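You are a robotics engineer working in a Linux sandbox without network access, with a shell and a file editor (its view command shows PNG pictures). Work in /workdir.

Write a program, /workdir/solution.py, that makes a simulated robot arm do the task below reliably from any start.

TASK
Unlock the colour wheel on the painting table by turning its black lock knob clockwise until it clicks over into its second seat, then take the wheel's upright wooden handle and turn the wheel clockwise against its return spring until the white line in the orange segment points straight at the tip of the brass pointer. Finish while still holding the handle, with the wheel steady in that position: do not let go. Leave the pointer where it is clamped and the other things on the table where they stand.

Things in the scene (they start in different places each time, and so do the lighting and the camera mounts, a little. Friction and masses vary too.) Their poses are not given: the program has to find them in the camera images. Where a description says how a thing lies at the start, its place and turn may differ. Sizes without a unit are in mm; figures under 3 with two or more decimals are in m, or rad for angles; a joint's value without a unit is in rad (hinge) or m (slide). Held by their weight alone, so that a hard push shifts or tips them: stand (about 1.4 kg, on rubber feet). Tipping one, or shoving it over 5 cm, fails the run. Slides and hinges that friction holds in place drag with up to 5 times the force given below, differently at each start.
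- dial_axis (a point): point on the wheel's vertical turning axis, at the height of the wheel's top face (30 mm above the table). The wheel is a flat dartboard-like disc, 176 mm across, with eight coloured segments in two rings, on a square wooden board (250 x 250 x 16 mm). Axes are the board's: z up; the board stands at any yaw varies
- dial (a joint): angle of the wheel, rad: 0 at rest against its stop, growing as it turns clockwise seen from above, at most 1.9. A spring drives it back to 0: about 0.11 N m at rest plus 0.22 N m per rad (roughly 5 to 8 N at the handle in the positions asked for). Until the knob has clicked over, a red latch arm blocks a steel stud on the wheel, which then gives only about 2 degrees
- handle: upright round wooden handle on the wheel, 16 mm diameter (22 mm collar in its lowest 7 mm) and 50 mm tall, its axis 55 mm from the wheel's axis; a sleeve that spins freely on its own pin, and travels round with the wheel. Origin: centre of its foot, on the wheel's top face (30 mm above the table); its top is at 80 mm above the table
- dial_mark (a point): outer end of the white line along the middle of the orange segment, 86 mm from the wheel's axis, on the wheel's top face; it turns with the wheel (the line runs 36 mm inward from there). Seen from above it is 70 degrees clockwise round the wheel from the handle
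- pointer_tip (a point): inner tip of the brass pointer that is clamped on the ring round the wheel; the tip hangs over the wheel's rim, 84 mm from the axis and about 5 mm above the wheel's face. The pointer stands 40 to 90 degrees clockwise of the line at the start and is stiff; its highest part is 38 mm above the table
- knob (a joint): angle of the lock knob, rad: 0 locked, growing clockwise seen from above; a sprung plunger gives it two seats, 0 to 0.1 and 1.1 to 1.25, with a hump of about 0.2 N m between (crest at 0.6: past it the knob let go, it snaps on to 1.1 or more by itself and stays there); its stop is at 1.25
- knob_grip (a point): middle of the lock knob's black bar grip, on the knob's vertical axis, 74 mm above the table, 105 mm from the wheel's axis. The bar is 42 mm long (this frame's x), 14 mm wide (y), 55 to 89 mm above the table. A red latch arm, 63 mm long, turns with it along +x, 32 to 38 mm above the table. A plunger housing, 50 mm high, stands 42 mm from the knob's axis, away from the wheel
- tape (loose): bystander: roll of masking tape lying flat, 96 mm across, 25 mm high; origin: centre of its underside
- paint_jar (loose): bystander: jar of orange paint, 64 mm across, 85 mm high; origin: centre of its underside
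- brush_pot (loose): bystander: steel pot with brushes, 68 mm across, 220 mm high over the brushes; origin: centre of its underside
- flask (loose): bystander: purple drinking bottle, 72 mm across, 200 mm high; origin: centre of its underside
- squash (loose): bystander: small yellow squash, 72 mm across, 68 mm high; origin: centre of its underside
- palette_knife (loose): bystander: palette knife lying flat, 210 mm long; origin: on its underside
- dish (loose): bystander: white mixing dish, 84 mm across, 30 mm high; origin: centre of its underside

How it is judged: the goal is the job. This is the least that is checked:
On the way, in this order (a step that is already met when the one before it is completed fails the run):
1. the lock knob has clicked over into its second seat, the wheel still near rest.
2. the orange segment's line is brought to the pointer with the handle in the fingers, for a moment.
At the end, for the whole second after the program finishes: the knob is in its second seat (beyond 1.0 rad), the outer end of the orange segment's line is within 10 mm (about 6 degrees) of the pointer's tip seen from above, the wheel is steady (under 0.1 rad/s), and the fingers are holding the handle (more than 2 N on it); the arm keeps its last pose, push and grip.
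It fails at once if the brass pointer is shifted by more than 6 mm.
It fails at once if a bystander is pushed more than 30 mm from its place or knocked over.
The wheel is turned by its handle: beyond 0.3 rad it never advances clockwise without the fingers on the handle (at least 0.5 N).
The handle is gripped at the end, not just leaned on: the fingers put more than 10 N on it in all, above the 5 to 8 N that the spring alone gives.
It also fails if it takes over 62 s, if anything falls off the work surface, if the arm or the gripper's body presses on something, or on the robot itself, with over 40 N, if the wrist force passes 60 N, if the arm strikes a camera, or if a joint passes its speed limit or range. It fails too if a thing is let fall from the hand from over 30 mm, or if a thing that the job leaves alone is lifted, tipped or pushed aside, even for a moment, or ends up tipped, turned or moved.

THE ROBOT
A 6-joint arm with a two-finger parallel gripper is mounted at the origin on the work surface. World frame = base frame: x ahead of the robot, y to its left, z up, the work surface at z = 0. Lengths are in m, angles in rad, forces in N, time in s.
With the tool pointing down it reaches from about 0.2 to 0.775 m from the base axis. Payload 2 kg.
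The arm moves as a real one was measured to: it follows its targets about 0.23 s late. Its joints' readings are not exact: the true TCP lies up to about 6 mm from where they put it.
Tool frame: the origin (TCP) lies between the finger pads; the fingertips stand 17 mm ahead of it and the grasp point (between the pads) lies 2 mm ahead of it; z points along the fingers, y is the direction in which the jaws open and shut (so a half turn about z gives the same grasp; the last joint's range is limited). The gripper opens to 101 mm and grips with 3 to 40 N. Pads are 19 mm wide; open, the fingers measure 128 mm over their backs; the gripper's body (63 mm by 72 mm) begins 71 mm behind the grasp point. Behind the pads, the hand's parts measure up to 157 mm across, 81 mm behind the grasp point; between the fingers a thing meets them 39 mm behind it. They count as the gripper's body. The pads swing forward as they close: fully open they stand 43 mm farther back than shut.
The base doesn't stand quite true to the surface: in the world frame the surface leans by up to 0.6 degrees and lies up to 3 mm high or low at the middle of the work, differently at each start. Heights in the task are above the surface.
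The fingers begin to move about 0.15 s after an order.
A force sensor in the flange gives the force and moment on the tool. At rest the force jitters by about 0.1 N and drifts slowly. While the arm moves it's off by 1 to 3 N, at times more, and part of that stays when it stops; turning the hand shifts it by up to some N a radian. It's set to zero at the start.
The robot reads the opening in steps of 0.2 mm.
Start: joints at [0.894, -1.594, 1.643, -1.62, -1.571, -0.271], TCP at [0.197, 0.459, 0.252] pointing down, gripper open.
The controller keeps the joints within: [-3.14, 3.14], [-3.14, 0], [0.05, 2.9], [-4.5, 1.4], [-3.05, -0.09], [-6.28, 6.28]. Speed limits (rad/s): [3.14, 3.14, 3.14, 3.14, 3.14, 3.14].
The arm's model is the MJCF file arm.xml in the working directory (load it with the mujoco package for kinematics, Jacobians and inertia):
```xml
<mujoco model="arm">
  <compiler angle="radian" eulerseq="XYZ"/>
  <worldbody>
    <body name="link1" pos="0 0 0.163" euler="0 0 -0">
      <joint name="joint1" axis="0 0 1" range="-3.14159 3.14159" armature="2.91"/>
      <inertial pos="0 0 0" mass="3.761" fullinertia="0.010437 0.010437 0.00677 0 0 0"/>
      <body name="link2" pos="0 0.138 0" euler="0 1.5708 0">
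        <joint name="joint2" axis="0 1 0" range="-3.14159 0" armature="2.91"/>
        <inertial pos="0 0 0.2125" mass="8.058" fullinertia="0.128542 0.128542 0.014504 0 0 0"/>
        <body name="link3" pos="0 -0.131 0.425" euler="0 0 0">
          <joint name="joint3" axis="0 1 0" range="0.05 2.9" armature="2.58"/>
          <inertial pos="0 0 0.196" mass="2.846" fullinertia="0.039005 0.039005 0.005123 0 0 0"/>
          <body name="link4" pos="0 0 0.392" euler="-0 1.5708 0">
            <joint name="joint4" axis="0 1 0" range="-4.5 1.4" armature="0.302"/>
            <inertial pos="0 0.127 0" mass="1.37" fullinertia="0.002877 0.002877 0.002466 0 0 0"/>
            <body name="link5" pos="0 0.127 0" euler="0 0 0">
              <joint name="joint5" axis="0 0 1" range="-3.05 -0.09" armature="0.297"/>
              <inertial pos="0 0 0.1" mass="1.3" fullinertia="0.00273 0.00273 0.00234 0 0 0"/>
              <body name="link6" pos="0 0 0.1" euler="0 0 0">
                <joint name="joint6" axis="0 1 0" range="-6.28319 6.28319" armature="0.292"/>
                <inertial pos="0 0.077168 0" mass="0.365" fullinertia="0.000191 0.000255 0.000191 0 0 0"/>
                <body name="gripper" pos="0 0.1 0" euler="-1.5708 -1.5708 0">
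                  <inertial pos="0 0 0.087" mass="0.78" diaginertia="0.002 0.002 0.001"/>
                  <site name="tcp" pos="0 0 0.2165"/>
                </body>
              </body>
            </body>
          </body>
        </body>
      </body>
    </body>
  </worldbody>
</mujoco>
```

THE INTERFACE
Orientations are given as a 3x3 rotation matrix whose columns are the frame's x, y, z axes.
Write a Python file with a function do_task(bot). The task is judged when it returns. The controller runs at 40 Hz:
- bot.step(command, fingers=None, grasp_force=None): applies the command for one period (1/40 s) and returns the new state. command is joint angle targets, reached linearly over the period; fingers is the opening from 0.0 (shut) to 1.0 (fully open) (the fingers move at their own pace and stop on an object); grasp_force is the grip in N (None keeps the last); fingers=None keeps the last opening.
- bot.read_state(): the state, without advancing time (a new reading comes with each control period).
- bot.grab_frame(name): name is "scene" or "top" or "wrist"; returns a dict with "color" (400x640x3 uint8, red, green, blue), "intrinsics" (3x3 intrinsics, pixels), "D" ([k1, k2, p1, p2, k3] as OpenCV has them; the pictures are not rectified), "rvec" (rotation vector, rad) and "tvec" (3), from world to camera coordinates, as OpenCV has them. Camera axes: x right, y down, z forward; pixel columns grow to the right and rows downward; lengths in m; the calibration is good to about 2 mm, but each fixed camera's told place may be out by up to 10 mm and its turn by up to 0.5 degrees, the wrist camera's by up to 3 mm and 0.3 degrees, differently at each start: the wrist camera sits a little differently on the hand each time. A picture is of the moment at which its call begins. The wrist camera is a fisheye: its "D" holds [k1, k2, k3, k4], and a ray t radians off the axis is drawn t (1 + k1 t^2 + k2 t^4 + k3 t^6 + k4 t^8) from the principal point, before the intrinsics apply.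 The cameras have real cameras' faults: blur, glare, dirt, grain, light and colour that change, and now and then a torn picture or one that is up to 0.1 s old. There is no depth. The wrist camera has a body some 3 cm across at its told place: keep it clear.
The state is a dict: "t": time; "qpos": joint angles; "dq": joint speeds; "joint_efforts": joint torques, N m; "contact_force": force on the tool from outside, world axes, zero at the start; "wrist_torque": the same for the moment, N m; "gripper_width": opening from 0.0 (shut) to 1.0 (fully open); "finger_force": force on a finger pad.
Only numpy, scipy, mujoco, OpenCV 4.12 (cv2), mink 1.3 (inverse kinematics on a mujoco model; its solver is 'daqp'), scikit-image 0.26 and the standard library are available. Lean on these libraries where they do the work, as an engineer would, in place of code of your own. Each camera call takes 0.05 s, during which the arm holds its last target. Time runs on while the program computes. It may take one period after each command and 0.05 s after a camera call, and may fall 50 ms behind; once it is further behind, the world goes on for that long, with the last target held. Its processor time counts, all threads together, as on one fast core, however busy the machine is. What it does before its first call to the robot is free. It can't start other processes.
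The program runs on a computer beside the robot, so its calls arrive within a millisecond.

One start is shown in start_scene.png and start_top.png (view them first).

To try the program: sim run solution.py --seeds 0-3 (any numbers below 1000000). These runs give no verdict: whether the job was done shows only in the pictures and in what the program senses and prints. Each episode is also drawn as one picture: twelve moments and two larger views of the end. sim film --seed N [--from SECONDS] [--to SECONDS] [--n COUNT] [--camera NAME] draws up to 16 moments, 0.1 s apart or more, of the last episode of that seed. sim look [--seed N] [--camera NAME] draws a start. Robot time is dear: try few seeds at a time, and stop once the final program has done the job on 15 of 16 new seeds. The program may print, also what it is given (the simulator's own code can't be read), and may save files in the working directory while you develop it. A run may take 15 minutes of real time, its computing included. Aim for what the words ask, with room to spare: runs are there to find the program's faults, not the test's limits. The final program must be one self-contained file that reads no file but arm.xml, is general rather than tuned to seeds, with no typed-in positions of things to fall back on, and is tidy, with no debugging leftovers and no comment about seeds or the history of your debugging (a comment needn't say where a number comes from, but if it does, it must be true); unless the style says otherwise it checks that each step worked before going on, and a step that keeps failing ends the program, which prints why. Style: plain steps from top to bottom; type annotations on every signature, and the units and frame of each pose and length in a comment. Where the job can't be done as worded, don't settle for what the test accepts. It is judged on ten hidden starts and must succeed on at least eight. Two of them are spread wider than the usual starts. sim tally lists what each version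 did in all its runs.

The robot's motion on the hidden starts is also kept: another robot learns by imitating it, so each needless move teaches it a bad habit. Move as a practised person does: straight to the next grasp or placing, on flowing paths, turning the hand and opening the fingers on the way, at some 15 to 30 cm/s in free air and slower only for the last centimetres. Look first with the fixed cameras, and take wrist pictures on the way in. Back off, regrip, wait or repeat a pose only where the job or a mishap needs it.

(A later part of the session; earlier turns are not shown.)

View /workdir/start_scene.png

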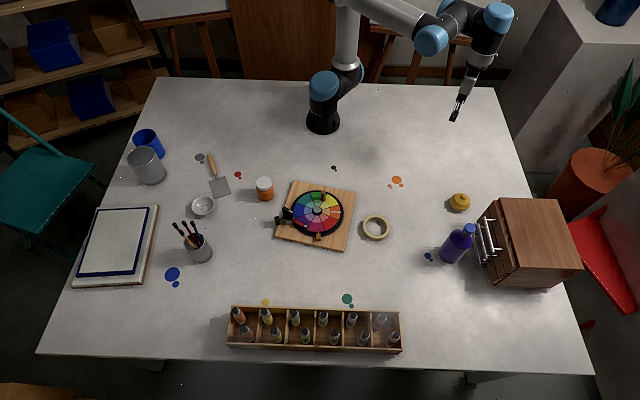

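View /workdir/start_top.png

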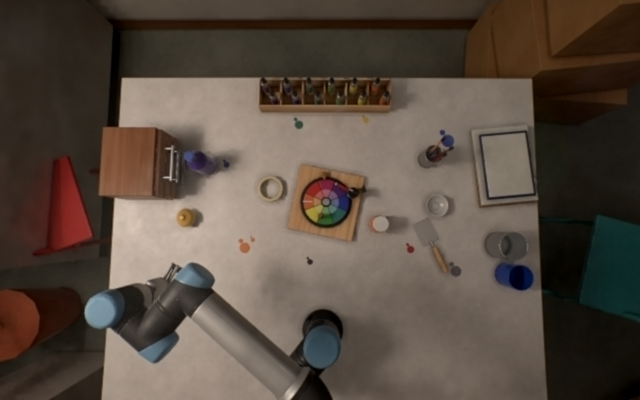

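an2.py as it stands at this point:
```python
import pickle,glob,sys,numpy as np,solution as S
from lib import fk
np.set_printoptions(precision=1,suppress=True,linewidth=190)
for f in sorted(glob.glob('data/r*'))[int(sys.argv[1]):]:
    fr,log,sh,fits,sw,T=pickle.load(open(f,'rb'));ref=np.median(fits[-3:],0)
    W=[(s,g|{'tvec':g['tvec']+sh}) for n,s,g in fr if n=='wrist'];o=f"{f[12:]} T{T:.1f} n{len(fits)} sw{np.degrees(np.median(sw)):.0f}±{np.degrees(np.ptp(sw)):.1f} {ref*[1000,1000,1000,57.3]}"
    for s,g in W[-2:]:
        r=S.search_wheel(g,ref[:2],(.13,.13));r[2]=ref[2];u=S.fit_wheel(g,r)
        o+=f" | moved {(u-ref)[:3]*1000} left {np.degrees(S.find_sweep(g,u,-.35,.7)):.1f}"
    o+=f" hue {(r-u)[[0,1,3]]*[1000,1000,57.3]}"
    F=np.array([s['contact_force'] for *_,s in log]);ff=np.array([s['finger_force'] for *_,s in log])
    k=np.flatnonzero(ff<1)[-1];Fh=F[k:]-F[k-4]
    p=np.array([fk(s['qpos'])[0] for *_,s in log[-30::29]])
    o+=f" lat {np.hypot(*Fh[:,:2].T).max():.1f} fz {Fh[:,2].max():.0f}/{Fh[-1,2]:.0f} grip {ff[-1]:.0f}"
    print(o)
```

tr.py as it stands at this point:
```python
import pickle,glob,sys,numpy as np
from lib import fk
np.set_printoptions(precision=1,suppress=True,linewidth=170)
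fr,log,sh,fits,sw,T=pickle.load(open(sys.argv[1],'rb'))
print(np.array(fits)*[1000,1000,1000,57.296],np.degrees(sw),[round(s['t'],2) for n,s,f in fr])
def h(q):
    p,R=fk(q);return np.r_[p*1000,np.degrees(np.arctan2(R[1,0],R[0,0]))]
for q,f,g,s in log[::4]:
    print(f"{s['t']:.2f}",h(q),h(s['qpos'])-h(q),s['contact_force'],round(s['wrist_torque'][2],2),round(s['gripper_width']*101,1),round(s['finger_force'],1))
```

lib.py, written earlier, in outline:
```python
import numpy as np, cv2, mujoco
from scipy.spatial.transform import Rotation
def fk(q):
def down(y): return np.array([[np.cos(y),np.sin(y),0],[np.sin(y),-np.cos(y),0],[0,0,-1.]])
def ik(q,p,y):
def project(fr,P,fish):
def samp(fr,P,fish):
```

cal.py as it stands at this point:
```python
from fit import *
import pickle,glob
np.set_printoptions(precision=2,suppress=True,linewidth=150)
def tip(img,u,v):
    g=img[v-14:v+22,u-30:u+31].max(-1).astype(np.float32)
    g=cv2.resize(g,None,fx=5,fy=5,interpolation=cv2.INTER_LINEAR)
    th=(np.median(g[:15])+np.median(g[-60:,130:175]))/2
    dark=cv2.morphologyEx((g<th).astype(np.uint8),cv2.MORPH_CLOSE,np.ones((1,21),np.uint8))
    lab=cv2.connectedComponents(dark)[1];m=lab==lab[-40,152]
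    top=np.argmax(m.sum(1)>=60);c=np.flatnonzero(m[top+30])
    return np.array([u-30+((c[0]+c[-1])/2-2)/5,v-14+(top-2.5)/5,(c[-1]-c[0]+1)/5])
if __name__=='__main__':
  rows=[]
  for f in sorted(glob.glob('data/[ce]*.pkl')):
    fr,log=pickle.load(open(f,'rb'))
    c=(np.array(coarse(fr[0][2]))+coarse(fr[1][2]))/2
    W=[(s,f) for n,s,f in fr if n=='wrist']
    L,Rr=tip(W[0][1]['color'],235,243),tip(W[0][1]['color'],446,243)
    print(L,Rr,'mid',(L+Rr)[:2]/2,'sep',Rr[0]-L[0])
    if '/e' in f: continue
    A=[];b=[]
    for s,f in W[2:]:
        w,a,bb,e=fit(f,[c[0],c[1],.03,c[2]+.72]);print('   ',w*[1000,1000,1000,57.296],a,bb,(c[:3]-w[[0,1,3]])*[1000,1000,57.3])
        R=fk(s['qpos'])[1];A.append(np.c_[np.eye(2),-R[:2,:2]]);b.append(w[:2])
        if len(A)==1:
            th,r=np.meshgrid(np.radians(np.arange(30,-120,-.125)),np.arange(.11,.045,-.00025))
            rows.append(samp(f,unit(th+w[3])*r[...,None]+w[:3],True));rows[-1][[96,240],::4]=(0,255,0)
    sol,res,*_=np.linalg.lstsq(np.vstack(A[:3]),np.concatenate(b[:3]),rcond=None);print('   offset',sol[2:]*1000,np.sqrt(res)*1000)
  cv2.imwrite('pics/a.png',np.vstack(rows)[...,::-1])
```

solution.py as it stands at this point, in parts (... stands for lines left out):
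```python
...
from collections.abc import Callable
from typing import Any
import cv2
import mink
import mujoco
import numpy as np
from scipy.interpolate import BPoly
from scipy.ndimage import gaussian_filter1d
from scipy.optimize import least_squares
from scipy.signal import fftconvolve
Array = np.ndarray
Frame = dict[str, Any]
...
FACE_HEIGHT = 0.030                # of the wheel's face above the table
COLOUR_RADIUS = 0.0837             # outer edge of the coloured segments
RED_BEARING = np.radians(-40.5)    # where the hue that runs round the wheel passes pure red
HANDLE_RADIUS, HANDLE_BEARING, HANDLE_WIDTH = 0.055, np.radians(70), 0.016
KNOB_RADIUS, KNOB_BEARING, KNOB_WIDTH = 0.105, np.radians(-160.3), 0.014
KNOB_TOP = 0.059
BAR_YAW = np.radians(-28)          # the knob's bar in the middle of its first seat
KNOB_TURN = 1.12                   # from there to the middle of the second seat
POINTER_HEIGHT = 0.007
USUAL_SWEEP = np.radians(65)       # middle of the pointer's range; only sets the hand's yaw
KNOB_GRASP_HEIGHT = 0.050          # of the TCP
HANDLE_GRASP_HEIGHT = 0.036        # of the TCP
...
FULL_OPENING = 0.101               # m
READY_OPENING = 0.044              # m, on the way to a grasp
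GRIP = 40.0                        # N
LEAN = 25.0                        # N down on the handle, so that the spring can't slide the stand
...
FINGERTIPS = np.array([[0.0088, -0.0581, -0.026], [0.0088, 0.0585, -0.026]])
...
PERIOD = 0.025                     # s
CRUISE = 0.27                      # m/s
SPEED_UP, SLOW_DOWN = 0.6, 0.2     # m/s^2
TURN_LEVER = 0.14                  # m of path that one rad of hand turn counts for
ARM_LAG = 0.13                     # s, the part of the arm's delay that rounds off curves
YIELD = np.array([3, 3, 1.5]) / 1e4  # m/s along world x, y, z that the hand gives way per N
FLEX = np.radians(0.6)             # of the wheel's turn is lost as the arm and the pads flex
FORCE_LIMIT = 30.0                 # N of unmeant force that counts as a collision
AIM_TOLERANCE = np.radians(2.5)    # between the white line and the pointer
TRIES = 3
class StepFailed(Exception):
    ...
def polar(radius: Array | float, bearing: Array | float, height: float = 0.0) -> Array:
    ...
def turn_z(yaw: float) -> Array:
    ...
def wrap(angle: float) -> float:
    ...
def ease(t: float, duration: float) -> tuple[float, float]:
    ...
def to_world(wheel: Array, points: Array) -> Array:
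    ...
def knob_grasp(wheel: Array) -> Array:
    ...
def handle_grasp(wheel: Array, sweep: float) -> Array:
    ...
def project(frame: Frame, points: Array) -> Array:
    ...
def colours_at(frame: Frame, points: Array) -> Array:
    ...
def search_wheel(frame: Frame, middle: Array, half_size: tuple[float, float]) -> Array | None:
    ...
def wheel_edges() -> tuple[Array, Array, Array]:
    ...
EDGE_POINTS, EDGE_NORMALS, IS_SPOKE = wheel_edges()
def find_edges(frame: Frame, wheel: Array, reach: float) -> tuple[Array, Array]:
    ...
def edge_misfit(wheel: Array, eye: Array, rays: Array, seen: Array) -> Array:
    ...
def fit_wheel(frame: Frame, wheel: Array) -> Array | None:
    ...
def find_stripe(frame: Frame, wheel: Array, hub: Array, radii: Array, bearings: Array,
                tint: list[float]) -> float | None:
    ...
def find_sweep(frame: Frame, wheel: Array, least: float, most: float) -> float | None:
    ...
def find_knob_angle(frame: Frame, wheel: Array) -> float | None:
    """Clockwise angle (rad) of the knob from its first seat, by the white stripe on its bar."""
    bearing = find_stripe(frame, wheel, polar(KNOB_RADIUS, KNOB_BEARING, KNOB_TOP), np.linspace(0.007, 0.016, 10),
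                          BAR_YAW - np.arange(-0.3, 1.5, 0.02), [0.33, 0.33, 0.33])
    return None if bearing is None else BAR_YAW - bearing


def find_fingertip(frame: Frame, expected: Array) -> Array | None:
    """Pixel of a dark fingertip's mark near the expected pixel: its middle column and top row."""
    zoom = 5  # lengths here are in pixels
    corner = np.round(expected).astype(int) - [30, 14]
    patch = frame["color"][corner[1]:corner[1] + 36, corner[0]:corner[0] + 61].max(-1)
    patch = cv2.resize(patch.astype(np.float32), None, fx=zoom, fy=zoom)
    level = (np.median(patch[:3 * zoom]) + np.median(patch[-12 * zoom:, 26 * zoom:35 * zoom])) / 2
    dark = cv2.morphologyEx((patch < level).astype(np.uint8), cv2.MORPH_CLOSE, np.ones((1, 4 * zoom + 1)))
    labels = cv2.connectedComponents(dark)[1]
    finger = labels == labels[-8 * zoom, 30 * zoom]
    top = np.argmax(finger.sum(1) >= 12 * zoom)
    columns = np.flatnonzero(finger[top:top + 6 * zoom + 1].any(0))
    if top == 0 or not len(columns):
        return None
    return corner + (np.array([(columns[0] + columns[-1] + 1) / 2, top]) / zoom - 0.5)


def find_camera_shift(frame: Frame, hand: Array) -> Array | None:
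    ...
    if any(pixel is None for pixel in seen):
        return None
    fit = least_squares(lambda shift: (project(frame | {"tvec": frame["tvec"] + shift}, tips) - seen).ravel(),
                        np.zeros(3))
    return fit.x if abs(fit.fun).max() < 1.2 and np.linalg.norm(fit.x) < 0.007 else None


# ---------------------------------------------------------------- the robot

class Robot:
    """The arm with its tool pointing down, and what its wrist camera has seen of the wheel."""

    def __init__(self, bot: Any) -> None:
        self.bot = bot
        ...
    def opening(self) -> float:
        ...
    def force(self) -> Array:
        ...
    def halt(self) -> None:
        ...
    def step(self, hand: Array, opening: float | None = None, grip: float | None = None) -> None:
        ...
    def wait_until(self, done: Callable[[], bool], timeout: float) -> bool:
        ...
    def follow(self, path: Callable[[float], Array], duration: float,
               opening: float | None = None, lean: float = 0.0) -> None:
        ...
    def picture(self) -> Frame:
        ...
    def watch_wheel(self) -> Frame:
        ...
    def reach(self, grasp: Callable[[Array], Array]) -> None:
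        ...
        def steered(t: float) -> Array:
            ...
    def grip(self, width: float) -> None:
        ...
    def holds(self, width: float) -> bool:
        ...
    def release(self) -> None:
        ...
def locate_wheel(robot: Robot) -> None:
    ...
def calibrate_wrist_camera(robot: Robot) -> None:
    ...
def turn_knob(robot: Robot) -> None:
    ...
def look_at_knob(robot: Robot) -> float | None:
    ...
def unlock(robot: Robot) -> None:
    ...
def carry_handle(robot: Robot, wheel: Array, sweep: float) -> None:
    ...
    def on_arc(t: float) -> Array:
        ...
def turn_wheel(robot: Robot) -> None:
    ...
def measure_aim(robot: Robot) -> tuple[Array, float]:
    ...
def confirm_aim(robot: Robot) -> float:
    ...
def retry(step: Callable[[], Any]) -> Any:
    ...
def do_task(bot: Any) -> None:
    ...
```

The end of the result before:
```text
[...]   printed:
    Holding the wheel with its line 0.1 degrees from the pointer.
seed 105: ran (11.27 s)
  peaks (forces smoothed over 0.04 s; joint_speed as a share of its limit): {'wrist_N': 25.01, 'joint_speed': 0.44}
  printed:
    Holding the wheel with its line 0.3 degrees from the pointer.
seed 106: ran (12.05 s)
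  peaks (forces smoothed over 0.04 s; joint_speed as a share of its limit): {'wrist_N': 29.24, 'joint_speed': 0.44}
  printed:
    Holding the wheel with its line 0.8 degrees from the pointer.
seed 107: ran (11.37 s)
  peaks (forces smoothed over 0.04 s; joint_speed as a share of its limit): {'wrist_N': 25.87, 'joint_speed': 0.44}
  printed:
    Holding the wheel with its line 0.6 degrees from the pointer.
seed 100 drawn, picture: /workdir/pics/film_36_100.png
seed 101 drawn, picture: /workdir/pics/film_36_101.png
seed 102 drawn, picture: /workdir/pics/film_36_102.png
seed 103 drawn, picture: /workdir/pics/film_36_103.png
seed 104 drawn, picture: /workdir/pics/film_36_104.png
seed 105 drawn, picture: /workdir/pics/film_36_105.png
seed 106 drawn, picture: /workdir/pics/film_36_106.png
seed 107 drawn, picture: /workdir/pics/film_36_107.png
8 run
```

```bash
cd /workdir; sim run solution.py --seeds 108-115 | grep -v drawn; python - <<'E'
import glob,cv2,numpy as np
ims=[]
for s in range(100,116):
    im=cv2.imread(glob.glob(f'pics/film_*_{s}.png')[0])[675:975,170:490]
    im=cv2.resize(im,None,fx=1.4,fy=1.4,interpolation=cv2.INTER_CUBIC);cv2.putText(im,str(s),(5,25),0,.8,(0,255,255),2);ims.append(im)
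cv2.imwrite('pics/a.png',np.vstack([np.hstack(ims[i:i+4]) for i in range(0,16,4)]))
E
sim tally
```

View /workdir/pics/a.png

```text
seed 108: ran (11.45 s)
  peaks (forces smoothed over 0.04 s; joint_speed as a share of its limit): {'wrist_N': 26.14, 'joint_speed': 0.44}
  printed:
    Holding the wheel with its line 0.6 degrees from the pointer.
seed 109: ran (11.05 s)
  peaks (forces smoothed over 0.04 s; joint_speed as a share of its limit): {'wrist_N': 27.76, 'joint_speed': 0.44}
  printed:
    The fingertips are not clear in the wrist picture: using the camera's told place.
    Holding the wheel with its line 1.5 degrees from the pointer.
seed 110: ran (10.97 s)
  peaks (forces smoothed over 0.04 s; joint_speed as a share of its limit): {'wrist_N': 26.96, 'joint_speed': 0.44}
  printed:
    Holding the wheel with its line 0.8 degrees from the pointer.
seed 111: ran (12.15 s)
  peaks (forces smoothed over 0.04 s; joint_speed as a share of its limit): {'wrist_N': 24.91, 'joint_speed': 0.44}
  printed:
    Holding the wheel with its line 1.5 degrees from the pointer.
seed 112: ran (11.07 s)
  peaks (forces smoothed over 0.04 s; joint_speed as a share of its limit): {'wrist_N': 23.86, 'joint_speed': 0.44}
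  printed:
    Holding the wheel with its line 0.3 degrees from the pointer.
seed 113: ran (11.77 s)
  peaks (forces smoothed over 0.04 s; joint_speed as a share of its limit): {'wrist_N': 26.14, 'joint_speed': 0.44}
  printed:
    Holding the wheel with its line 0.8 degrees from the pointer.
seed 114: ran (11.92 s)
  peaks (forces smoothed over 0.04 s; joint_speed as a share of its limit): {'wrist_N': 26.96, 'joint_speed': 0.44}
  printed:
    Holding the wheel with its line 1.5 degrees from the pointer.
seed 115: ran (11.25 s)
  peaks (forces smoothed over 0.04 s; joint_speed as a share of its limit): {'wrist_N': 23.13, 'joint_speed': 0.44}
  printed:
    Holding the wheel with its line 1.0 degrees from the pointer.
8 run
version 1, grab.py: 2 runs, on seeds 0-1; peak wrist force 0 N, highest fall 0 mm, largest shift of a thing to be left alone 0 mm
version 2, explore.py: 3 runs, on seeds 0-2; peak wrist force 1 N, highest fall 0 mm, largest shift of a thing to be left alone 0 mm
version 3, explore2.py: 5 runs, on seeds 3-7; peak wrist force 1 N, highest fall 0 mm, largest shift of a thing to be left alone 0 mm
version 4, touch.py: 3 runs, on seeds 4-6; peak wrist force 11 N, highest fall 0 mm, largest shift of a thing to be left alone 0 mm
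version 5, dev.py: 14 runs, on seeds 0-1,8-18; peak wrist force 31 N, highest fall 0 mm, largest shift of a thing to be left alone 16 mm
version 6, fault.py: 1 runs, on seeds 19; peak wrist force 27 N, highest fall 0 mm, largest shift of a thing to be left alone 0 mm
version 7, solution.py as it stands: 16 runs, on seeds 100-115; peak wrist force 29 N, highest fall 0 mm, largest shift of a thing to be left alone 4 mm
```

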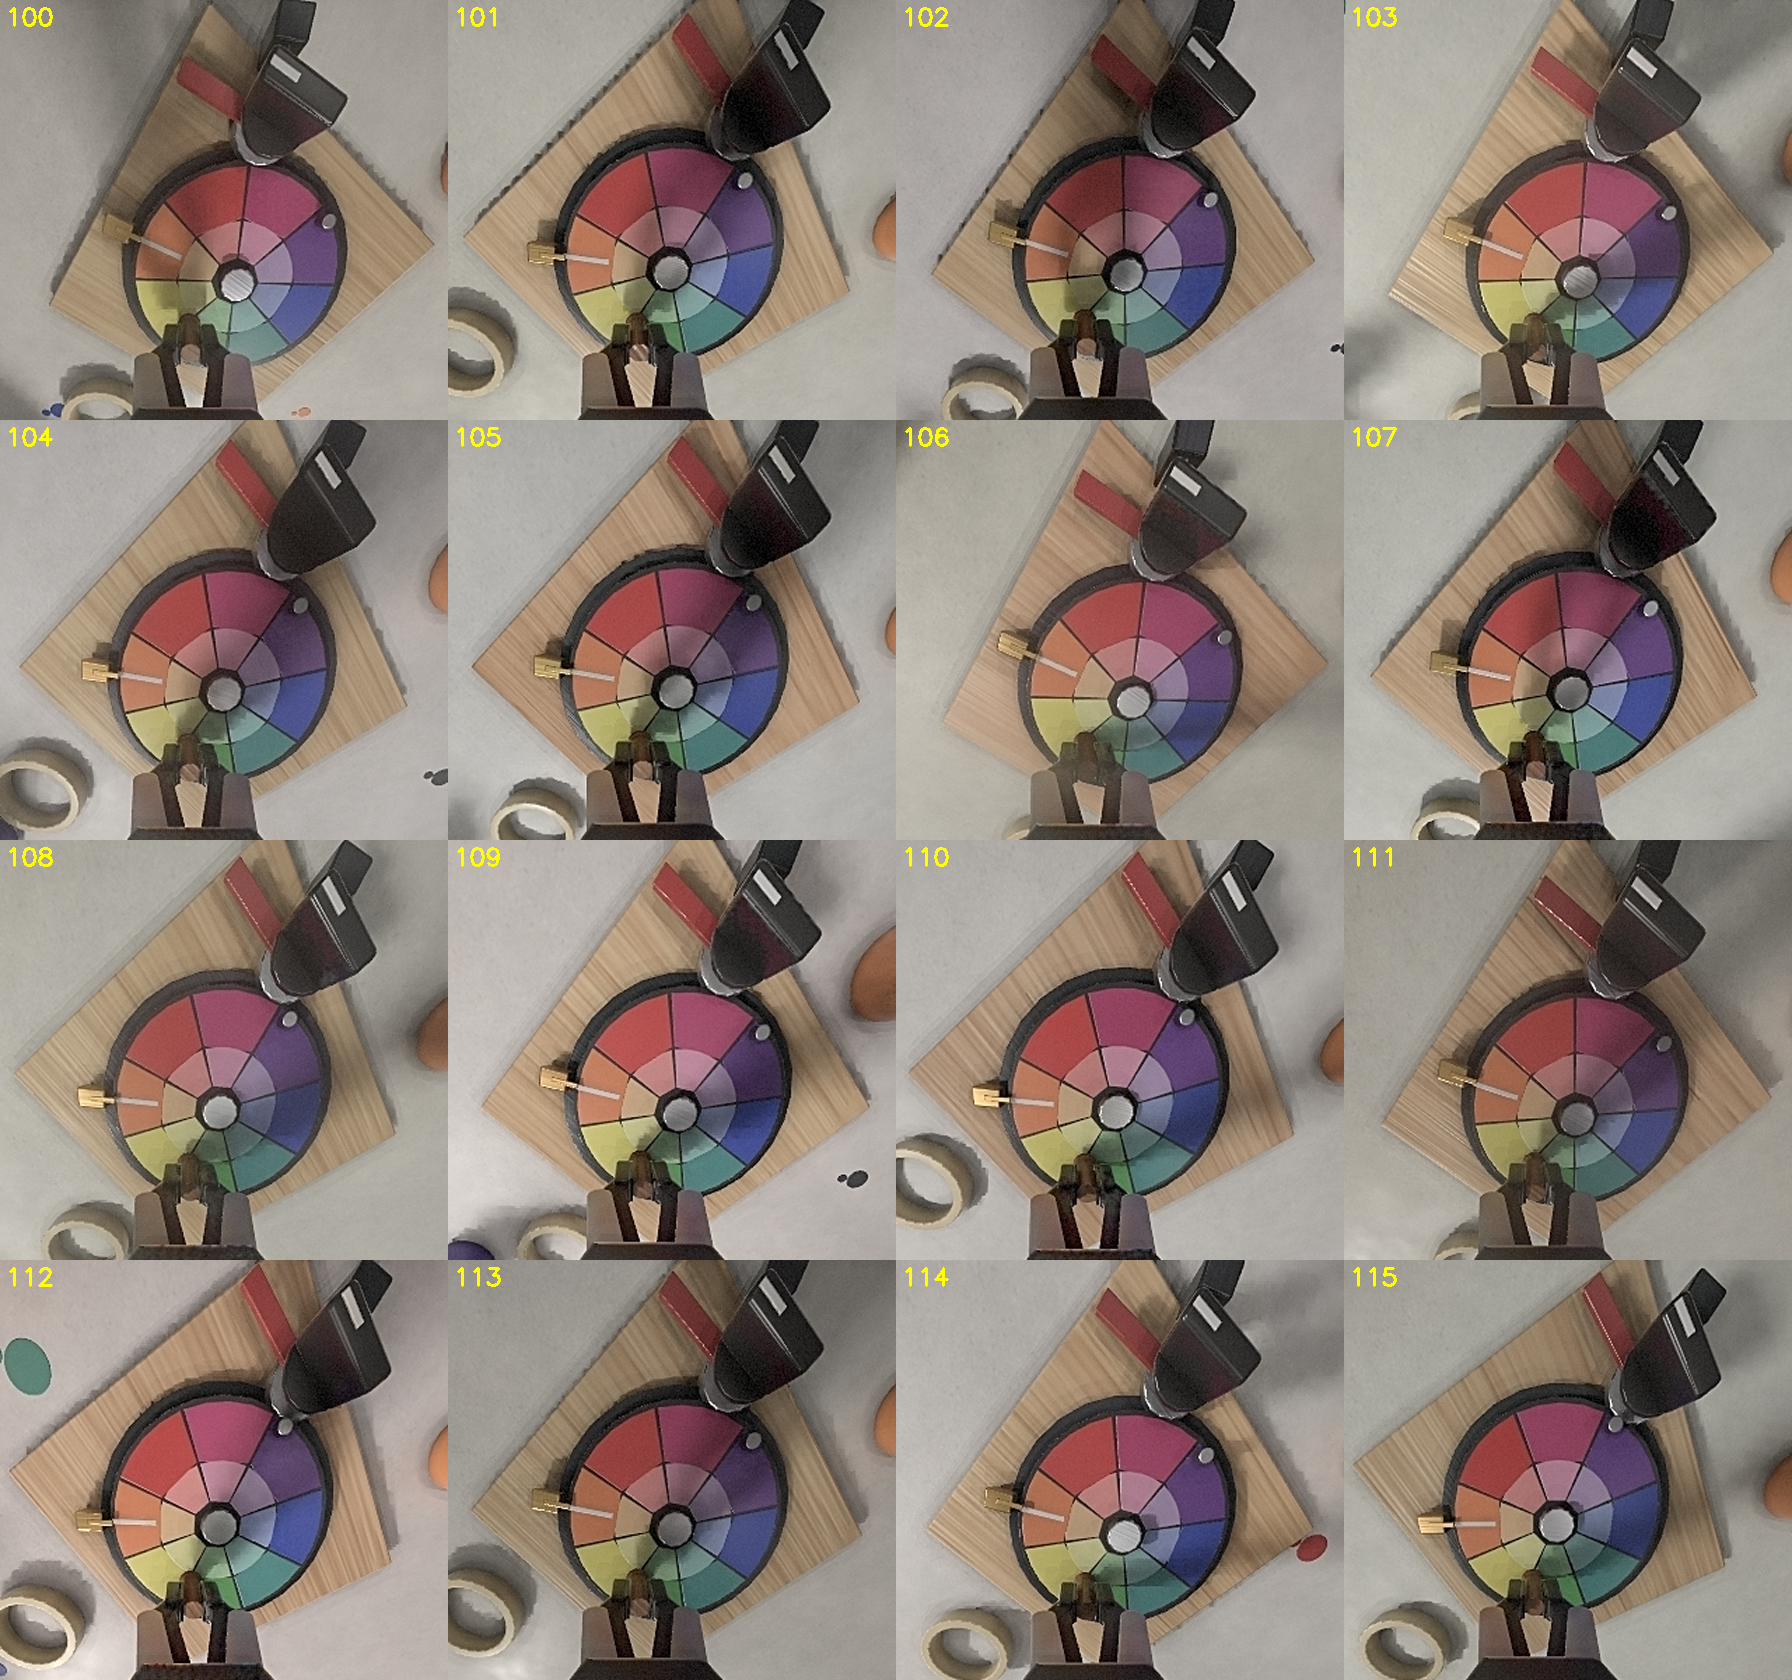

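```bash
cd /workdir; cp dev.py dev109.py; echo "# single" >> dev109.py; sim run dev109.py --seeds 109 | grep -v drawn; sim tally | tail -1; python an2.py -1; python tr.py $(ls data/r* | tail -1) | awk 'NR<10 || ($1>3.6 && $1<6)'; python - <<'E'
import pickle,glob,cv2,numpy as np,solution as S
from lib import fk
fr=pickle.load(open(sorted(glob.glob('data/r*'))[-1],'rb'))[0]
for n,s,g in fr[2:5]:
    p,R=fk(s['qpos']);tips=p+S.FINGERTIPS@R.T;e=S.project(g,tips);print(e,[S.find_fingertip(g,x) for x in e])
cv2.imwrite('pics/a.png',cv2.resize(fr[2][2]['color'][150:330,150:560,::-1],None,fx=4,fy=4))
E
```

View /workdir/pics/a.png

```text
seed 109: ran (12.22 s)
  peaks (forces smoothed over 0.04 s; joint_speed as a share of its limit): {'wrist_N': 27.76, 'joint_speed': 0.44}
  printed:
    The fingertips are not clear in the wrist picture: using the camera's told place.
    Holding the wheel with its line 1.3 degrees from the pointer.
    data/r1799215388.226.pkl T 9.78
1 run
version 8, dev109.py: 1 runs, on seeds 109; peak wrist force 28 N, highest fall 0 mm, largest shift of a thing to be left alone 4 mm
5388.226.pkl T9.8 n8 sw70±0.5 [468.6 102.6  36.1  90.6] | moved [-1.6 -1.1  0.8] left 1.3 | moved [-1.6 -1.1  0.9] left 1.0 hue [ 1.6  1.1 -3.1] lat 11.5 fz 27/27 grip 34
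[[474.  105.1  37.1  89.9]
 [473.4 105.3  35.8  89.7]
 [472.8 105.5  35.2  89.8]
 [472.5 105.6  35.   89.9]
 [471.1 101.5  34.2  90.6]
 [468.8 102.3  35.9  90.6]
 [468.6 102.6  36.1  90.6]
 [468.6 102.9  36.2  90.6]] [69.9 69.6 69.6 69.6 69.9 70.1 70.1 70.1] [0.0, 0.05, 0.1, 0.15, 0.2, 2.42, 2.62, 2.83, 3.02, 3.23, 5.47, 6.8, 7.0, 7.2, 9.72, 10.78, 10.82, 10.88]
0.28 [198.3 457.9 251.9  66.7] [-1.   1.5  0.1  0. ] [-0.2 -0.1 -0. ] -0.0 101.0 0.0
3.62 [508.    6.5  85.3  61.8] [ 0.1 -0.   2.7  0. ] [-0.   0.2  0.4] 0.0 41.9 0.0
3.73 [508.    6.5  85.3  61.8] [ 0.   0.   1.2 -0. ] [ 0.2 -0.   0.4] 0.0 29.3 0.0
3.83 [508.    6.5  85.3  61.8] [-0.5  0.5  0.5  0. ] [-6.9  4.8  7.7] 0.05 17.0 4.0
3.92 [508.    6.5  85.3  61.5] [-0.1  0.4  0.6  0.3] [-8.1  4.2 13.8] 0.06 13.0 35.1
4.03 [508.    6.5  85.3  59.4] [-0.1  0.4  0.6  2.4] [-9.   4.2 14.7] 0.09 13.0 35.3
4.12 [508.    6.5  85.3  55.2] [-0.1  0.4  0.6  5.7] [-8.9  4.1 15.4] 0.09 13.0 35.4
4.22 [508.    6.5  85.3  49.3] [-0.1  0.4  0.6  9.4] [-9.2  4.6 15.8] 0.1 13.0 35.4
4.33 [508.    6.5  85.3  42. ] [-0.1  0.4  0.6 12.7] [-8.4  5.4 15.7] 0.2 13.0 35.6
4.42 [508.    6.5  85.3  33.9] [-0.1  0.5  0.6 15.4] [-8.8  5.6 15.3] 0.23 13.0 35.7
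4.53 [508.    6.5  85.3  25.5] [-0.1  0.5  0.6 17.1] [-10.3   6.2  15.5] 0.18 13.0 35.7
4.62 [508.    6.5  85.3  17.4] [-0.2  0.6  0.6 17.7] [-9.9  6.8 16.8] 0.13 13.0 35.6
4.72 [508.    6.5  85.3  10.2] [-0.2  0.6  0.6 17. ] [-10.3   7.3  16.5] 0.08 13.0 35.6
4.83 [508.    6.5  85.3   4.3] [-0.2  0.6  0.6 15.3] [-10.2   7.8  17.2] 0.04 13.0 35.6
4.92 [508.    6.5  85.3   0.1] [-0.2  0.7  0.6 12.4] [-9.7  9.3 17.8] -0.03 13.0 35.6
5.03 [508.    6.5  85.3  -2.1] [-0.2  0.7  0.6  8.8] [-9.4  8.8 17.4] -0.05 13.0 35.6
5.12 [508.    6.5  85.3  -2.4] [-0.2  0.7  0.6  4.8] [-10.1   9.   17.7] -0.09 13.0 35.6
5.22 [508.    6.5  85.3  -2.4] [-0.2  0.7  0.6  2.3] [-9.6  8.9 16.6] -0.01 13.0 35.6
5.33 [508.    6.5  85.3  -2.4] [-0.2  0.7  0.6  1. ] [-9.4  8.9 16.6] 0.04 13.0 35.6
5.42 [508.    6.5  85.3  -2.4] [0.  0.1 0.1 0.4] [1.5 1.6 0.6] -0.02 24.4 0.0
5.58 [508.    6.5  86.9  -2.4] [-0.   0.  -1.6  0.1] [1.3 1.9 0.2] -0.01 43.0 0.0
5.67 [507.9   6.5  94.2  -2.4] [-0.  -0.  -8.4  0.1] [ 1.5  1.7 -0.3] -0.02 44.0 0.0
5.78 [507.6   7.  107.5  -2.6] [  0.3  -0.5 -18.7   0.3] [ 1.7  1.4 -0.8] -0.02 44.0 0.0
5.88 [504.5  11.2 125.3  -4.5] [  3.2  -4.4 -29.2   2. ] [ 1.6  0.8 -0.7] -0.02 44.0 0.0
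5.97 [495.1  23.9 138.4 -10.1] [ 11.7 -15.7 -30.3   6.9] [ 1.8  0.9 -1. ] -0.02 44.0 0.0
[[229.98105034 239.01261422]
 [447.18720419 238.42730672]] [array([237.3, 239.5]), array([459.5, 239.3])]
[[229.99541171 239.0174029 ]
 [447.19147916 238.43608835]] [array([237.4, 239.5]), array([459.5, 239.3])]
[[229.9793304  239.01421595]
 [447.16502484 238.43191108]] [array([237.3, 239.5]), array([459.5, 239.3])]
```

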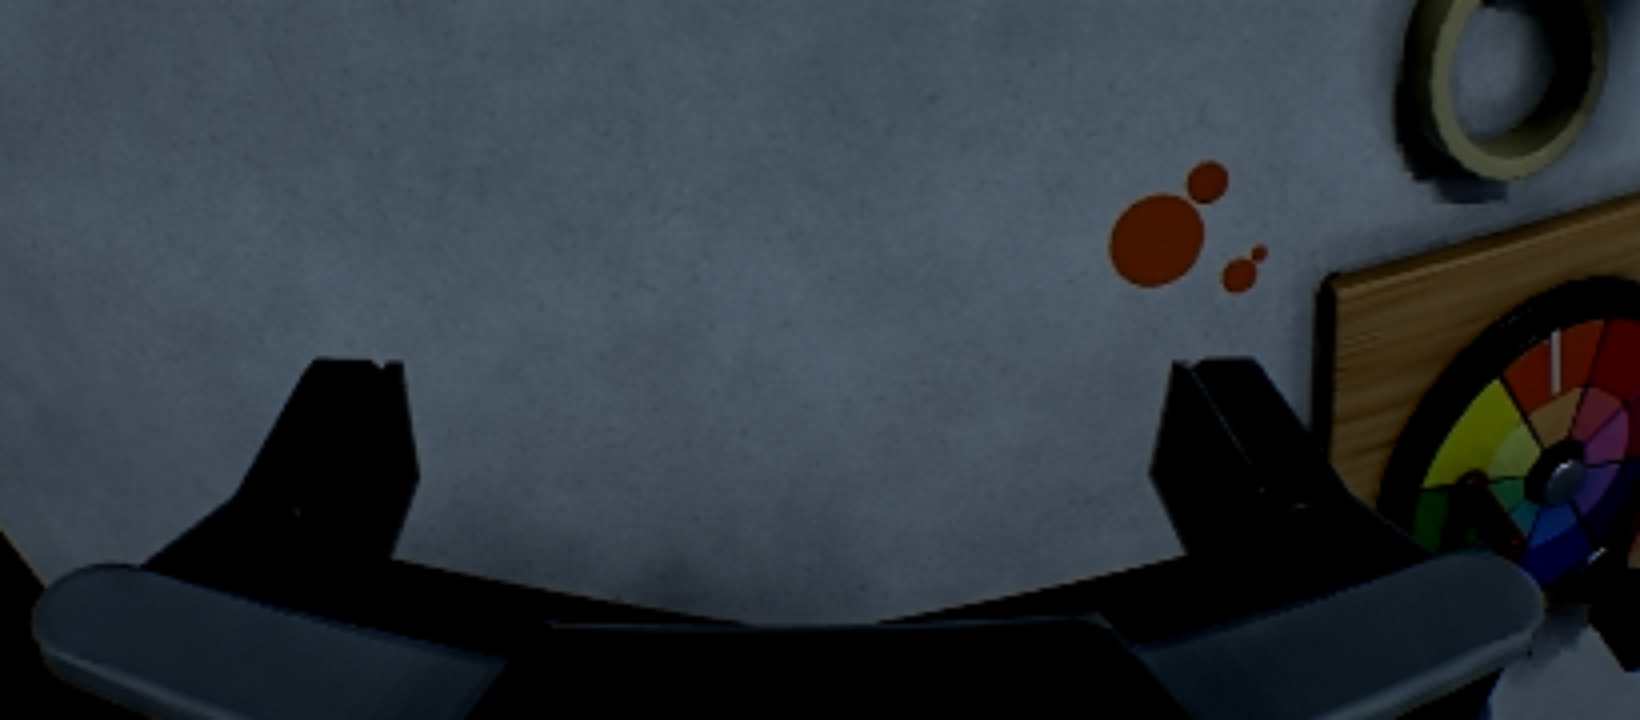

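```bash
cd /workdir; cp solution.py old.py; python - <<'E'
s=open('solution.py').read()
i=s.index("def find_fingertip(");j=s.index("# ---------------------------------------------------------------- the robot")
s=s[:i]+'''def run_around(flags: Array, index: int) -> tuple[int, int]:
    """Start and end (exclusive) of the run of set flags at an index."""
    gaps = np.r_[-1, np.flatnonzero(flags == 0), len(flags)]
    return gaps[gaps <= index].max() + 1, gaps[gaps >= index].min()


def find_fingertip(frame: Frame, expected: Array) -> Array | None:
    """Pixel of a dark fingertip's mark, its middle column and top row; None if it blends with the background."""
    zoom = 5  # lengths here are in pixels
    corner = np.round(expected).astype(int) - [30, 14]
    patch = frame["color"][corner[1]:corner[1] + 36, corner[0]:corner[0] + 61].max(-1)
    patch = cv2.resize(patch.astype(np.float32), None, fx=zoom, fy=zoom)
    level = (np.median(patch[:3 * zoom]) + np.median(patch[-12 * zoom:, 26 * zoom:35 * zoom])) / 2
    dark = cv2.morphologyEx((patch < level).astype(np.uint8), cv2.MORPH_CLOSE, np.ones((1, 4 * zoom + 1)))
    middle = sum(run_around(dark[24 * zoom], 30 * zoom)) // 2
    top = run_around(dark[:, middle], 24 * zoom)[0]
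    left, right = run_around(dark[top + 6 * zoom], middle)
    if not (4 * zoom < top < 24 * zoom and 24 * zoom < right - left < 28 * zoom):
        return None
    return corner + np.array([(left + right) / 2, top]) / zoom - 0.5


def find_camera_shift(frame: Frame, hand: Array) -> Array | None:
    """Correction to the wrist camera's tvec (m, camera frame) that puts the open fingertips where it sees them."""
    tips = hand[:3] + (FINGERTIPS * [1, -1, -1]) @ turn_z(hand[3]).T  # m, world
    marks = [find_fingertip(frame, pixel) for pixel in project(frame, tips)]
    clear = [k for k, mark in enumerate(marks) if mark is not None]
    if not clear:
        return None

    def misfit(shift: Array) -> Array:
        """Pixel errors, and a weak pull to no shift (m), which decides the depth if one fingertip is unclear."""
        drawn = project(frame | {"tvec": frame["tvec"] + shift}, tips)
        return np.r_[np.ravel([drawn[k] - marks[k] for k in clear]), 50 * shift]

    fit = least_squares(misfit, np.zeros(3))
    return fit.x if abs(fit.fun).max() < 1.2 and np.linalg.norm(fit.x) < 0.008 else None


'''+s[j:]
open('solution.py','w').write(s)
E
python - <<'E'
import pickle,glob,numpy as np,solution as S,old as O
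from lib import fk
np.set_printoptions(precision=1,suppress=True,linewidth=190)
ra=S.run_around;L=[]
def spy(*a):
    r=ra(*a);L.append((r[1]-r[0])/5);return r
S.run_around=spy
for f in sorted(glob.glob('data/[rce]*')):
    n,s,g=pickle.load(open(f,'rb'))[0][2];p,R=fk(s['qpos']);h=np.r_[p,np.arctan2(R[1,0],R[0,0])]
    L.clear();a=S.find_camera_shift(g,h);w=L[2],L[5];o=O.find_camera_shift(g,h)
    g2=dict(g);g2['color']=g['color'].copy();g2['color'][200:300,425:520]=0;b=S.find_camera_shift(g2,h)
    Rc=R.T@S.cv2.Rodrigues(g['rvec'])[0].T
    print(np.array(w),a*1000,'vs old',None if o is None else (a-o)*1000,'one finger, tool frame',Rc@(b-a)*1000)
rng=np.random.default_rng(0)
for im in (np.zeros((400,640,3)),np.full((400,640,3),255),*rng.integers(0,255,(20,400,640,3))): assert S.find_camera_shift(g|{'color':im.astype(np.uint8)},h) is None
E
```

```text
[26.8 26. ] [ 1.6  1.1 -1.3] vs old [-0.  0.  0.] one finger, tool frame [-0.8 -0.5  1.3]
[26.8 25.8] [ 2.2 -1.6  0.5] vs old [ 0.  -0.   0.1] one finger, tool frame [-0.1 -0.1  0.4]
[25.8 25.2] [ 2.7  1.6 -2.3] vs old [-0.  -0.1  0. ] one finger, tool frame [-1.5 -0.9  2.2]
[26.4 25.6] [ 1.7 -0.1  1.8] vs old [-0. -0. -0.] one finger, tool frame [ 0.4  0.4 -1. ]
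[26.6 26.2] [ 0.8  1.2 -0.6] vs old [-0. -0.  0.] one finger, tool frame [-0.4 -0.2  0.5]
[26.2 25.6] [2.  3.  0.9] vs old [-0. -0. -0.] one finger, tool frame [ 0.4  0.2 -0.5]
[26.  25.4] [ 2.6  2.8 -0.6] vs old [ 0.  -0.1  0. ] one finger, tool frame [-0.6 -0.3  0.7]
[26.2 26.4] [-0.7  2.1 -0.3] vs old [-0.  -0.1 -0.1] one finger, tool frame [ 0.1  0.1 -0.3]
[26.2 26.4] [-0.7  2.1 -0.3] vs old [-0.  -0.1 -0.1] one finger, tool frame [ 0.1  0.1 -0.3]
[26.  25.4] [ 2.6  2.8 -0.6] vs old [ 0.1 -0.1  0.2] one finger, tool frame [-0.6 -0.3  0.7]
[26.4 25.6] [2.6 3.1 1.5] vs old [-0. -0. -0.] one finger, tool frame [ 0.7  0.3 -0.8]
[26.6 25.8] [ 0.7  1.8 -0.4] vs old [ 0.  -0.1  0.2] one finger, tool frame [-0.  -0.1  0.3]
[26.  25.8] [-0.4  2.3  1.8] vs old [ 0. -0. -0.] one finger, tool frame [ 1.   0.7 -1.8]
[26.8 25.8] [ 2.8  1.2 -1. ] vs old [-0. -0.  0.] one finger, tool frame [-0.8 -0.5  1.4]
[26.4 25.8] [ 1.1  0.4 -2. ] vs old [-0.  0.  0.] one finger, tool frame [-1.1 -0.7  1.8]
[26.8 25.8] [ 2.8  1.2 -1. ] vs old [-0. -0.  0.] one finger, tool frame [-0.8 -0.5  1.4]
[26.6 26.4] [-1.4  1.1 -2. ] vs old [0. 0. 0.] one finger, tool frame [-0.6 -0.4  0.9]
[26.4 25.8] [ 2.2  2.3 -0.2] vs old [-0. -0. -0.] one finger, tool frame [-0.3 -0.2  0.4]
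[26.4 25.8] [ 3.1  1.3 -1.4] vs old [ 0.  -0.   0.1] one finger, tool frame [-0.9 -0.7  1.8]
[26.4 25.4] [ 1.   3.  -1.4] vs old [ 0.  -0.1  0. ] one finger, tool frame [-0.5 -0.4  1. ]
[27.  26.6] [ 1.3 -0.4 -2.4] vs old [-0.  0.  0.] one finger, tool frame [-1.1 -0.9  2.3]
[26.8 26.2] [ 2.1  3.1 -1.5] vs old [ 0.  -0.1  0.1] one finger, tool frame [-0.6 -0.5  1.4]
[26.6 26. ] [-0.1  1.6  0.2] vs old [ 0. -0. -0.] one finger, tool frame [ 0.4  0.2 -0.3]
[27.2 26. ] [ 4.3  0.3 -0.4] vs old None one finger, tool frame [-0.6 -0.5  1.4]
```

```bash
cd /workdir; sim run solution.py --seeds 109 | grep -v drawn; sim tally | tail -1; sim run solution.py --seeds 200-207 | grep -v drawn; sim tally | tail -1
```

```text
seed 109: ran (11.05 s)
  peaks (forces smoothed over 0.04 s; joint_speed as a share of its limit): {'wrist_N': 27.71, 'joint_speed': 0.44}
  printed:
    Holding the wheel with its line 0.1 degrees from the pointer.
1 run
version 9, solution.py as it stands: 1 runs, on seeds 109; peak wrist force 28 N, highest fall 0 mm, largest shift of a thing to be left alone 0 mm
seed 200: ran (11.32 s)
  peaks (forces smoothed over 0.04 s; joint_speed as a share of its limit): {'wrist_N': 29.41, 'joint_speed': 0.44}
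  printed:
    Holding the wheel with its line 0.3 degrees from the pointer.
seed 201: ran (11.42 s)
  peaks (forces smoothed over 0.04 s; joint_speed as a share of its limit): {'wrist_N': 28.13, 'joint_speed': 0.44}
  printed:
    Holding the wheel with its line 0.1 degrees from the pointer.
seed 202: ran (11.22 s)
  peaks (forces smoothed over 0.04 s; joint_speed as a share of its limit): {'wrist_N': 25.45, 'joint_speed': 0.44}
  printed:
    Holding the wheel with its line 0.3 degrees from the pointer.
seed 203: ran (11.22 s)
  peaks (forces smoothed over 0.04 s; joint_speed as a share of its limit): {'wrist_N': 23.86, 'joint_speed': 0.44}
  printed:
    Holding the wheel with its line 0.3 degrees from the pointer.
seed 204: ran (10.57 s)
  peaks (forces smoothed over 0.04 s; joint_speed as a share of its limit): {'wrist_N': 25.33, 'joint_speed': 0.44}
  printed:
    Holding the wheel with its line 0.3 degrees from the pointer.
seed 205: ran (11.3 s)
  peaks (forces smoothed over 0.04 s; joint_speed as a share of its limit): {'wrist_N': 26.54, 'joint_speed': 0.44}
  printed:
    Holding the wheel with its line 0.6 degrees from the pointer.
seed 206: ran (11.92 s)
  peaks (forces smoothed over 0.04 s; joint_speed as a share of its limit): {'wrist_N': 29.62, 'joint_speed': 0.44}
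  printed:
    Holding the wheel with its line 0.8 degrees from the pointer.
seed 207: ran (12.0 s)
  peaks (forces smoothed over 0.04 s; joint_speed as a share of its limit): {'wrist_N': 25.31, 'joint_speed': 0.44}
  printed:
    Holding the wheel with its line 0.6 degrees from the pointer.
8 run
version 9, solution.py as it stands: 9 runs, on seeds 109,200-207; peak wrist force 30 N, highest fall 0 mm, largest shift of a thing to be left alone 0 mm
```

```bash
cd /workdir; sim run solution.py --seeds 208-215 | grep -v drawn; sim tally | tail -1; python - <<'E'
import glob,cv2,numpy as np
ims=[]
for s in range(200,216):
    im=cv2.imread(glob.glob(f'pics/film_*_{s}.png')[0])[675:975,170:490]
    im=cv2.resize(im,None,fx=1.4,fy=1.4,interpolation=cv2.INTER_CUBIC);cv2.putText(im,str(s),(5,25),0,.8,(0,255,255),2);ims.append(im)
cv2.imwrite('pics/a.png',np.vstack([np.hstack(ims[i:i+4]) for i in range(0,16,4)]))
E
mkdir -p dev_tools; mv an.py an2.py cal.py dev.py dev109.py explore.py explore2.py fault.py fit.py grab.py lib.py off.py old.py touch.py tr.py v.py data dev_tools/; rm -rf __pycache__; ls; grep -n -i -E "seed|debug" solution.py
```

View /workdir/pics/a.png

```text
seed 208: ran (11.75 s)
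  peaks (forces smoothed over 0.04 s; joint_speed as a share of its limit): {'wrist_N': 26.52, 'joint_speed': 0.44}
  printed:
    Holding the wheel with its line 0.1 degrees from the pointer.
seed 209: ran (11.07 s)
  peaks (forces smoothed over 0.04 s; joint_speed as a share of its limit): {'wrist_N': 22.83, 'joint_speed': 0.44}
  printed:
    Holding the wheel with its line 0.1 degrees from the pointer.
seed 210: ran (10.87 s)
  peaks (forces smoothed over 0.04 s; joint_speed as a share of its limit): {'wrist_N': 22.48, 'joint_speed': 0.44}
  printed:
    Holding the wheel with its line 0.3 degrees from the pointer.
seed 211: ran (11.4 s)
  peaks (forces smoothed over 0.04 s; joint_speed as a share of its limit): {'wrist_N': 26.15, 'joint_speed': 0.44}
  printed:
    Holding the wheel with its line 0.1 degrees from the pointer.
seed 212: ran (11.3 s)
  peaks (forces smoothed over 0.04 s; joint_speed as a share of its limit): {'wrist_N': 25.48, 'joint_speed': 0.44}
  printed:
    Holding the wheel with its line 1.5 degrees from the pointer.
seed 213: ran (11.65 s)
  peaks (forces smoothed over 0.04 s; joint_speed as a share of its limit): {'wrist_N': 26.0, 'joint_speed': 0.44}
  printed:
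    Holding the wheel with its line 0.3 degrees from the pointer.
seed 214: ran (11.32 s)
  peaks (forces smoothed over 0.04 s; joint_speed as a share of its limit): {'wrist_N': 31.68, 'joint_speed': 0.44}
  printed:
    Holding the wheel with its line 1.5 degrees from the pointer.
seed 215: ran (11.8 s)
  peaks (forces smoothed over 0.04 s; joint_speed as a share of its limit): {'wrist_N': 26.41, 'joint_speed': 0.44}
  printed:
    Holding the wheel with its line 1.7 degrees from the pointer.
8 run
version 9, solution.py as it stands: 17 runs, on seeds 109,200-215; peak wrist force 32 N, highest fall 0 mm, largest shift of a thing to be left alone 1 mm
arm.xml
dev_tools
pics
solution.py
start_scene.png
start_top.png
```

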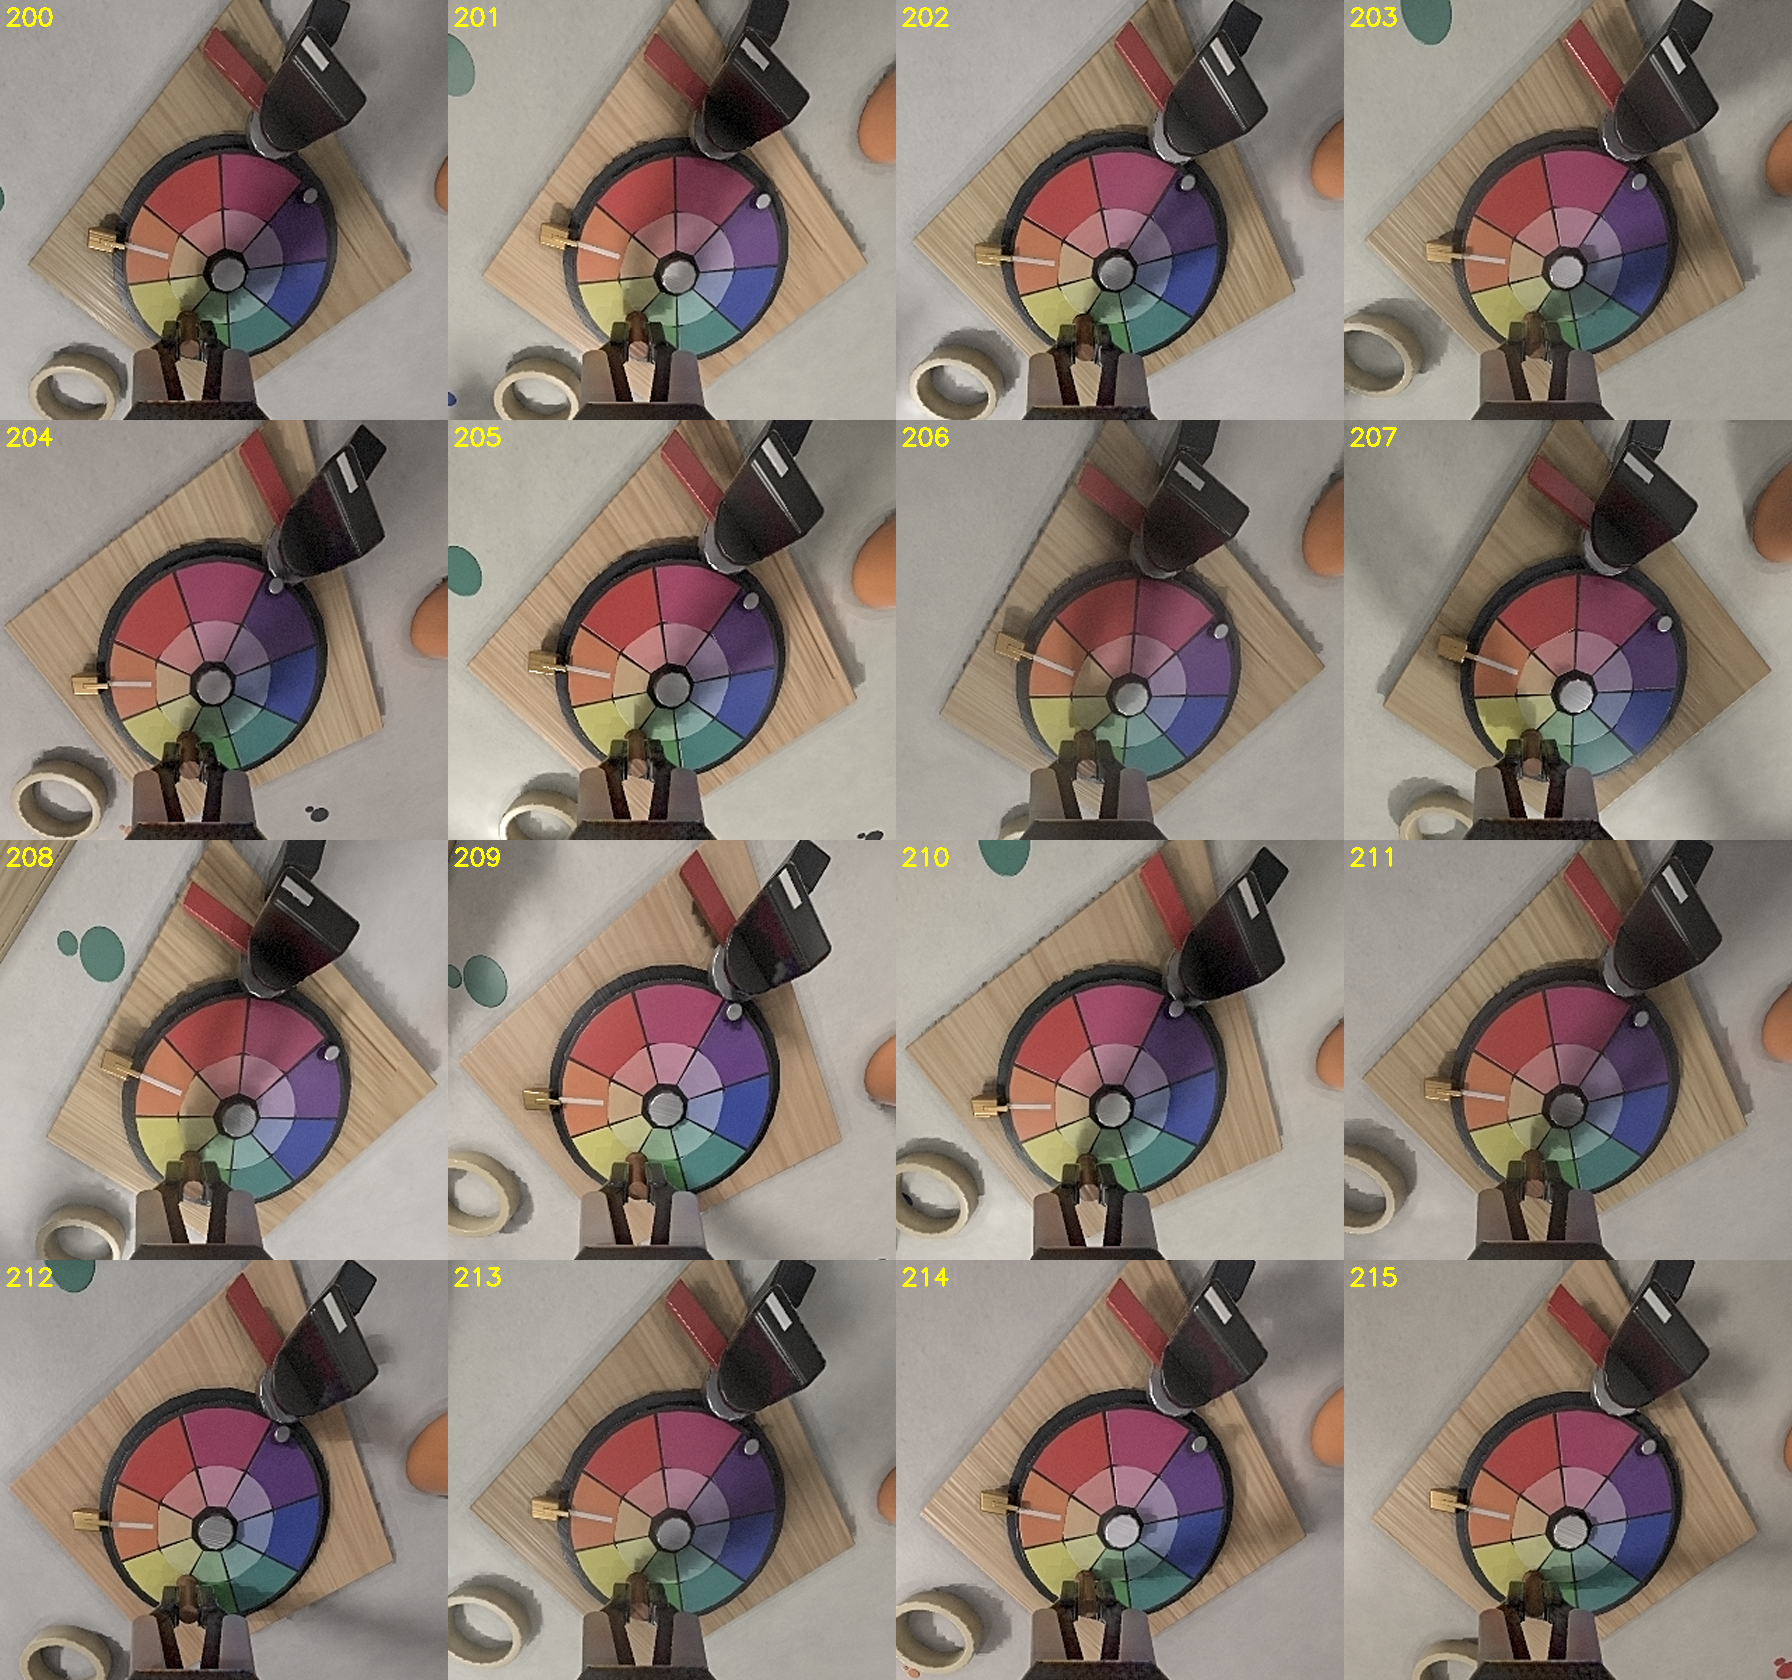

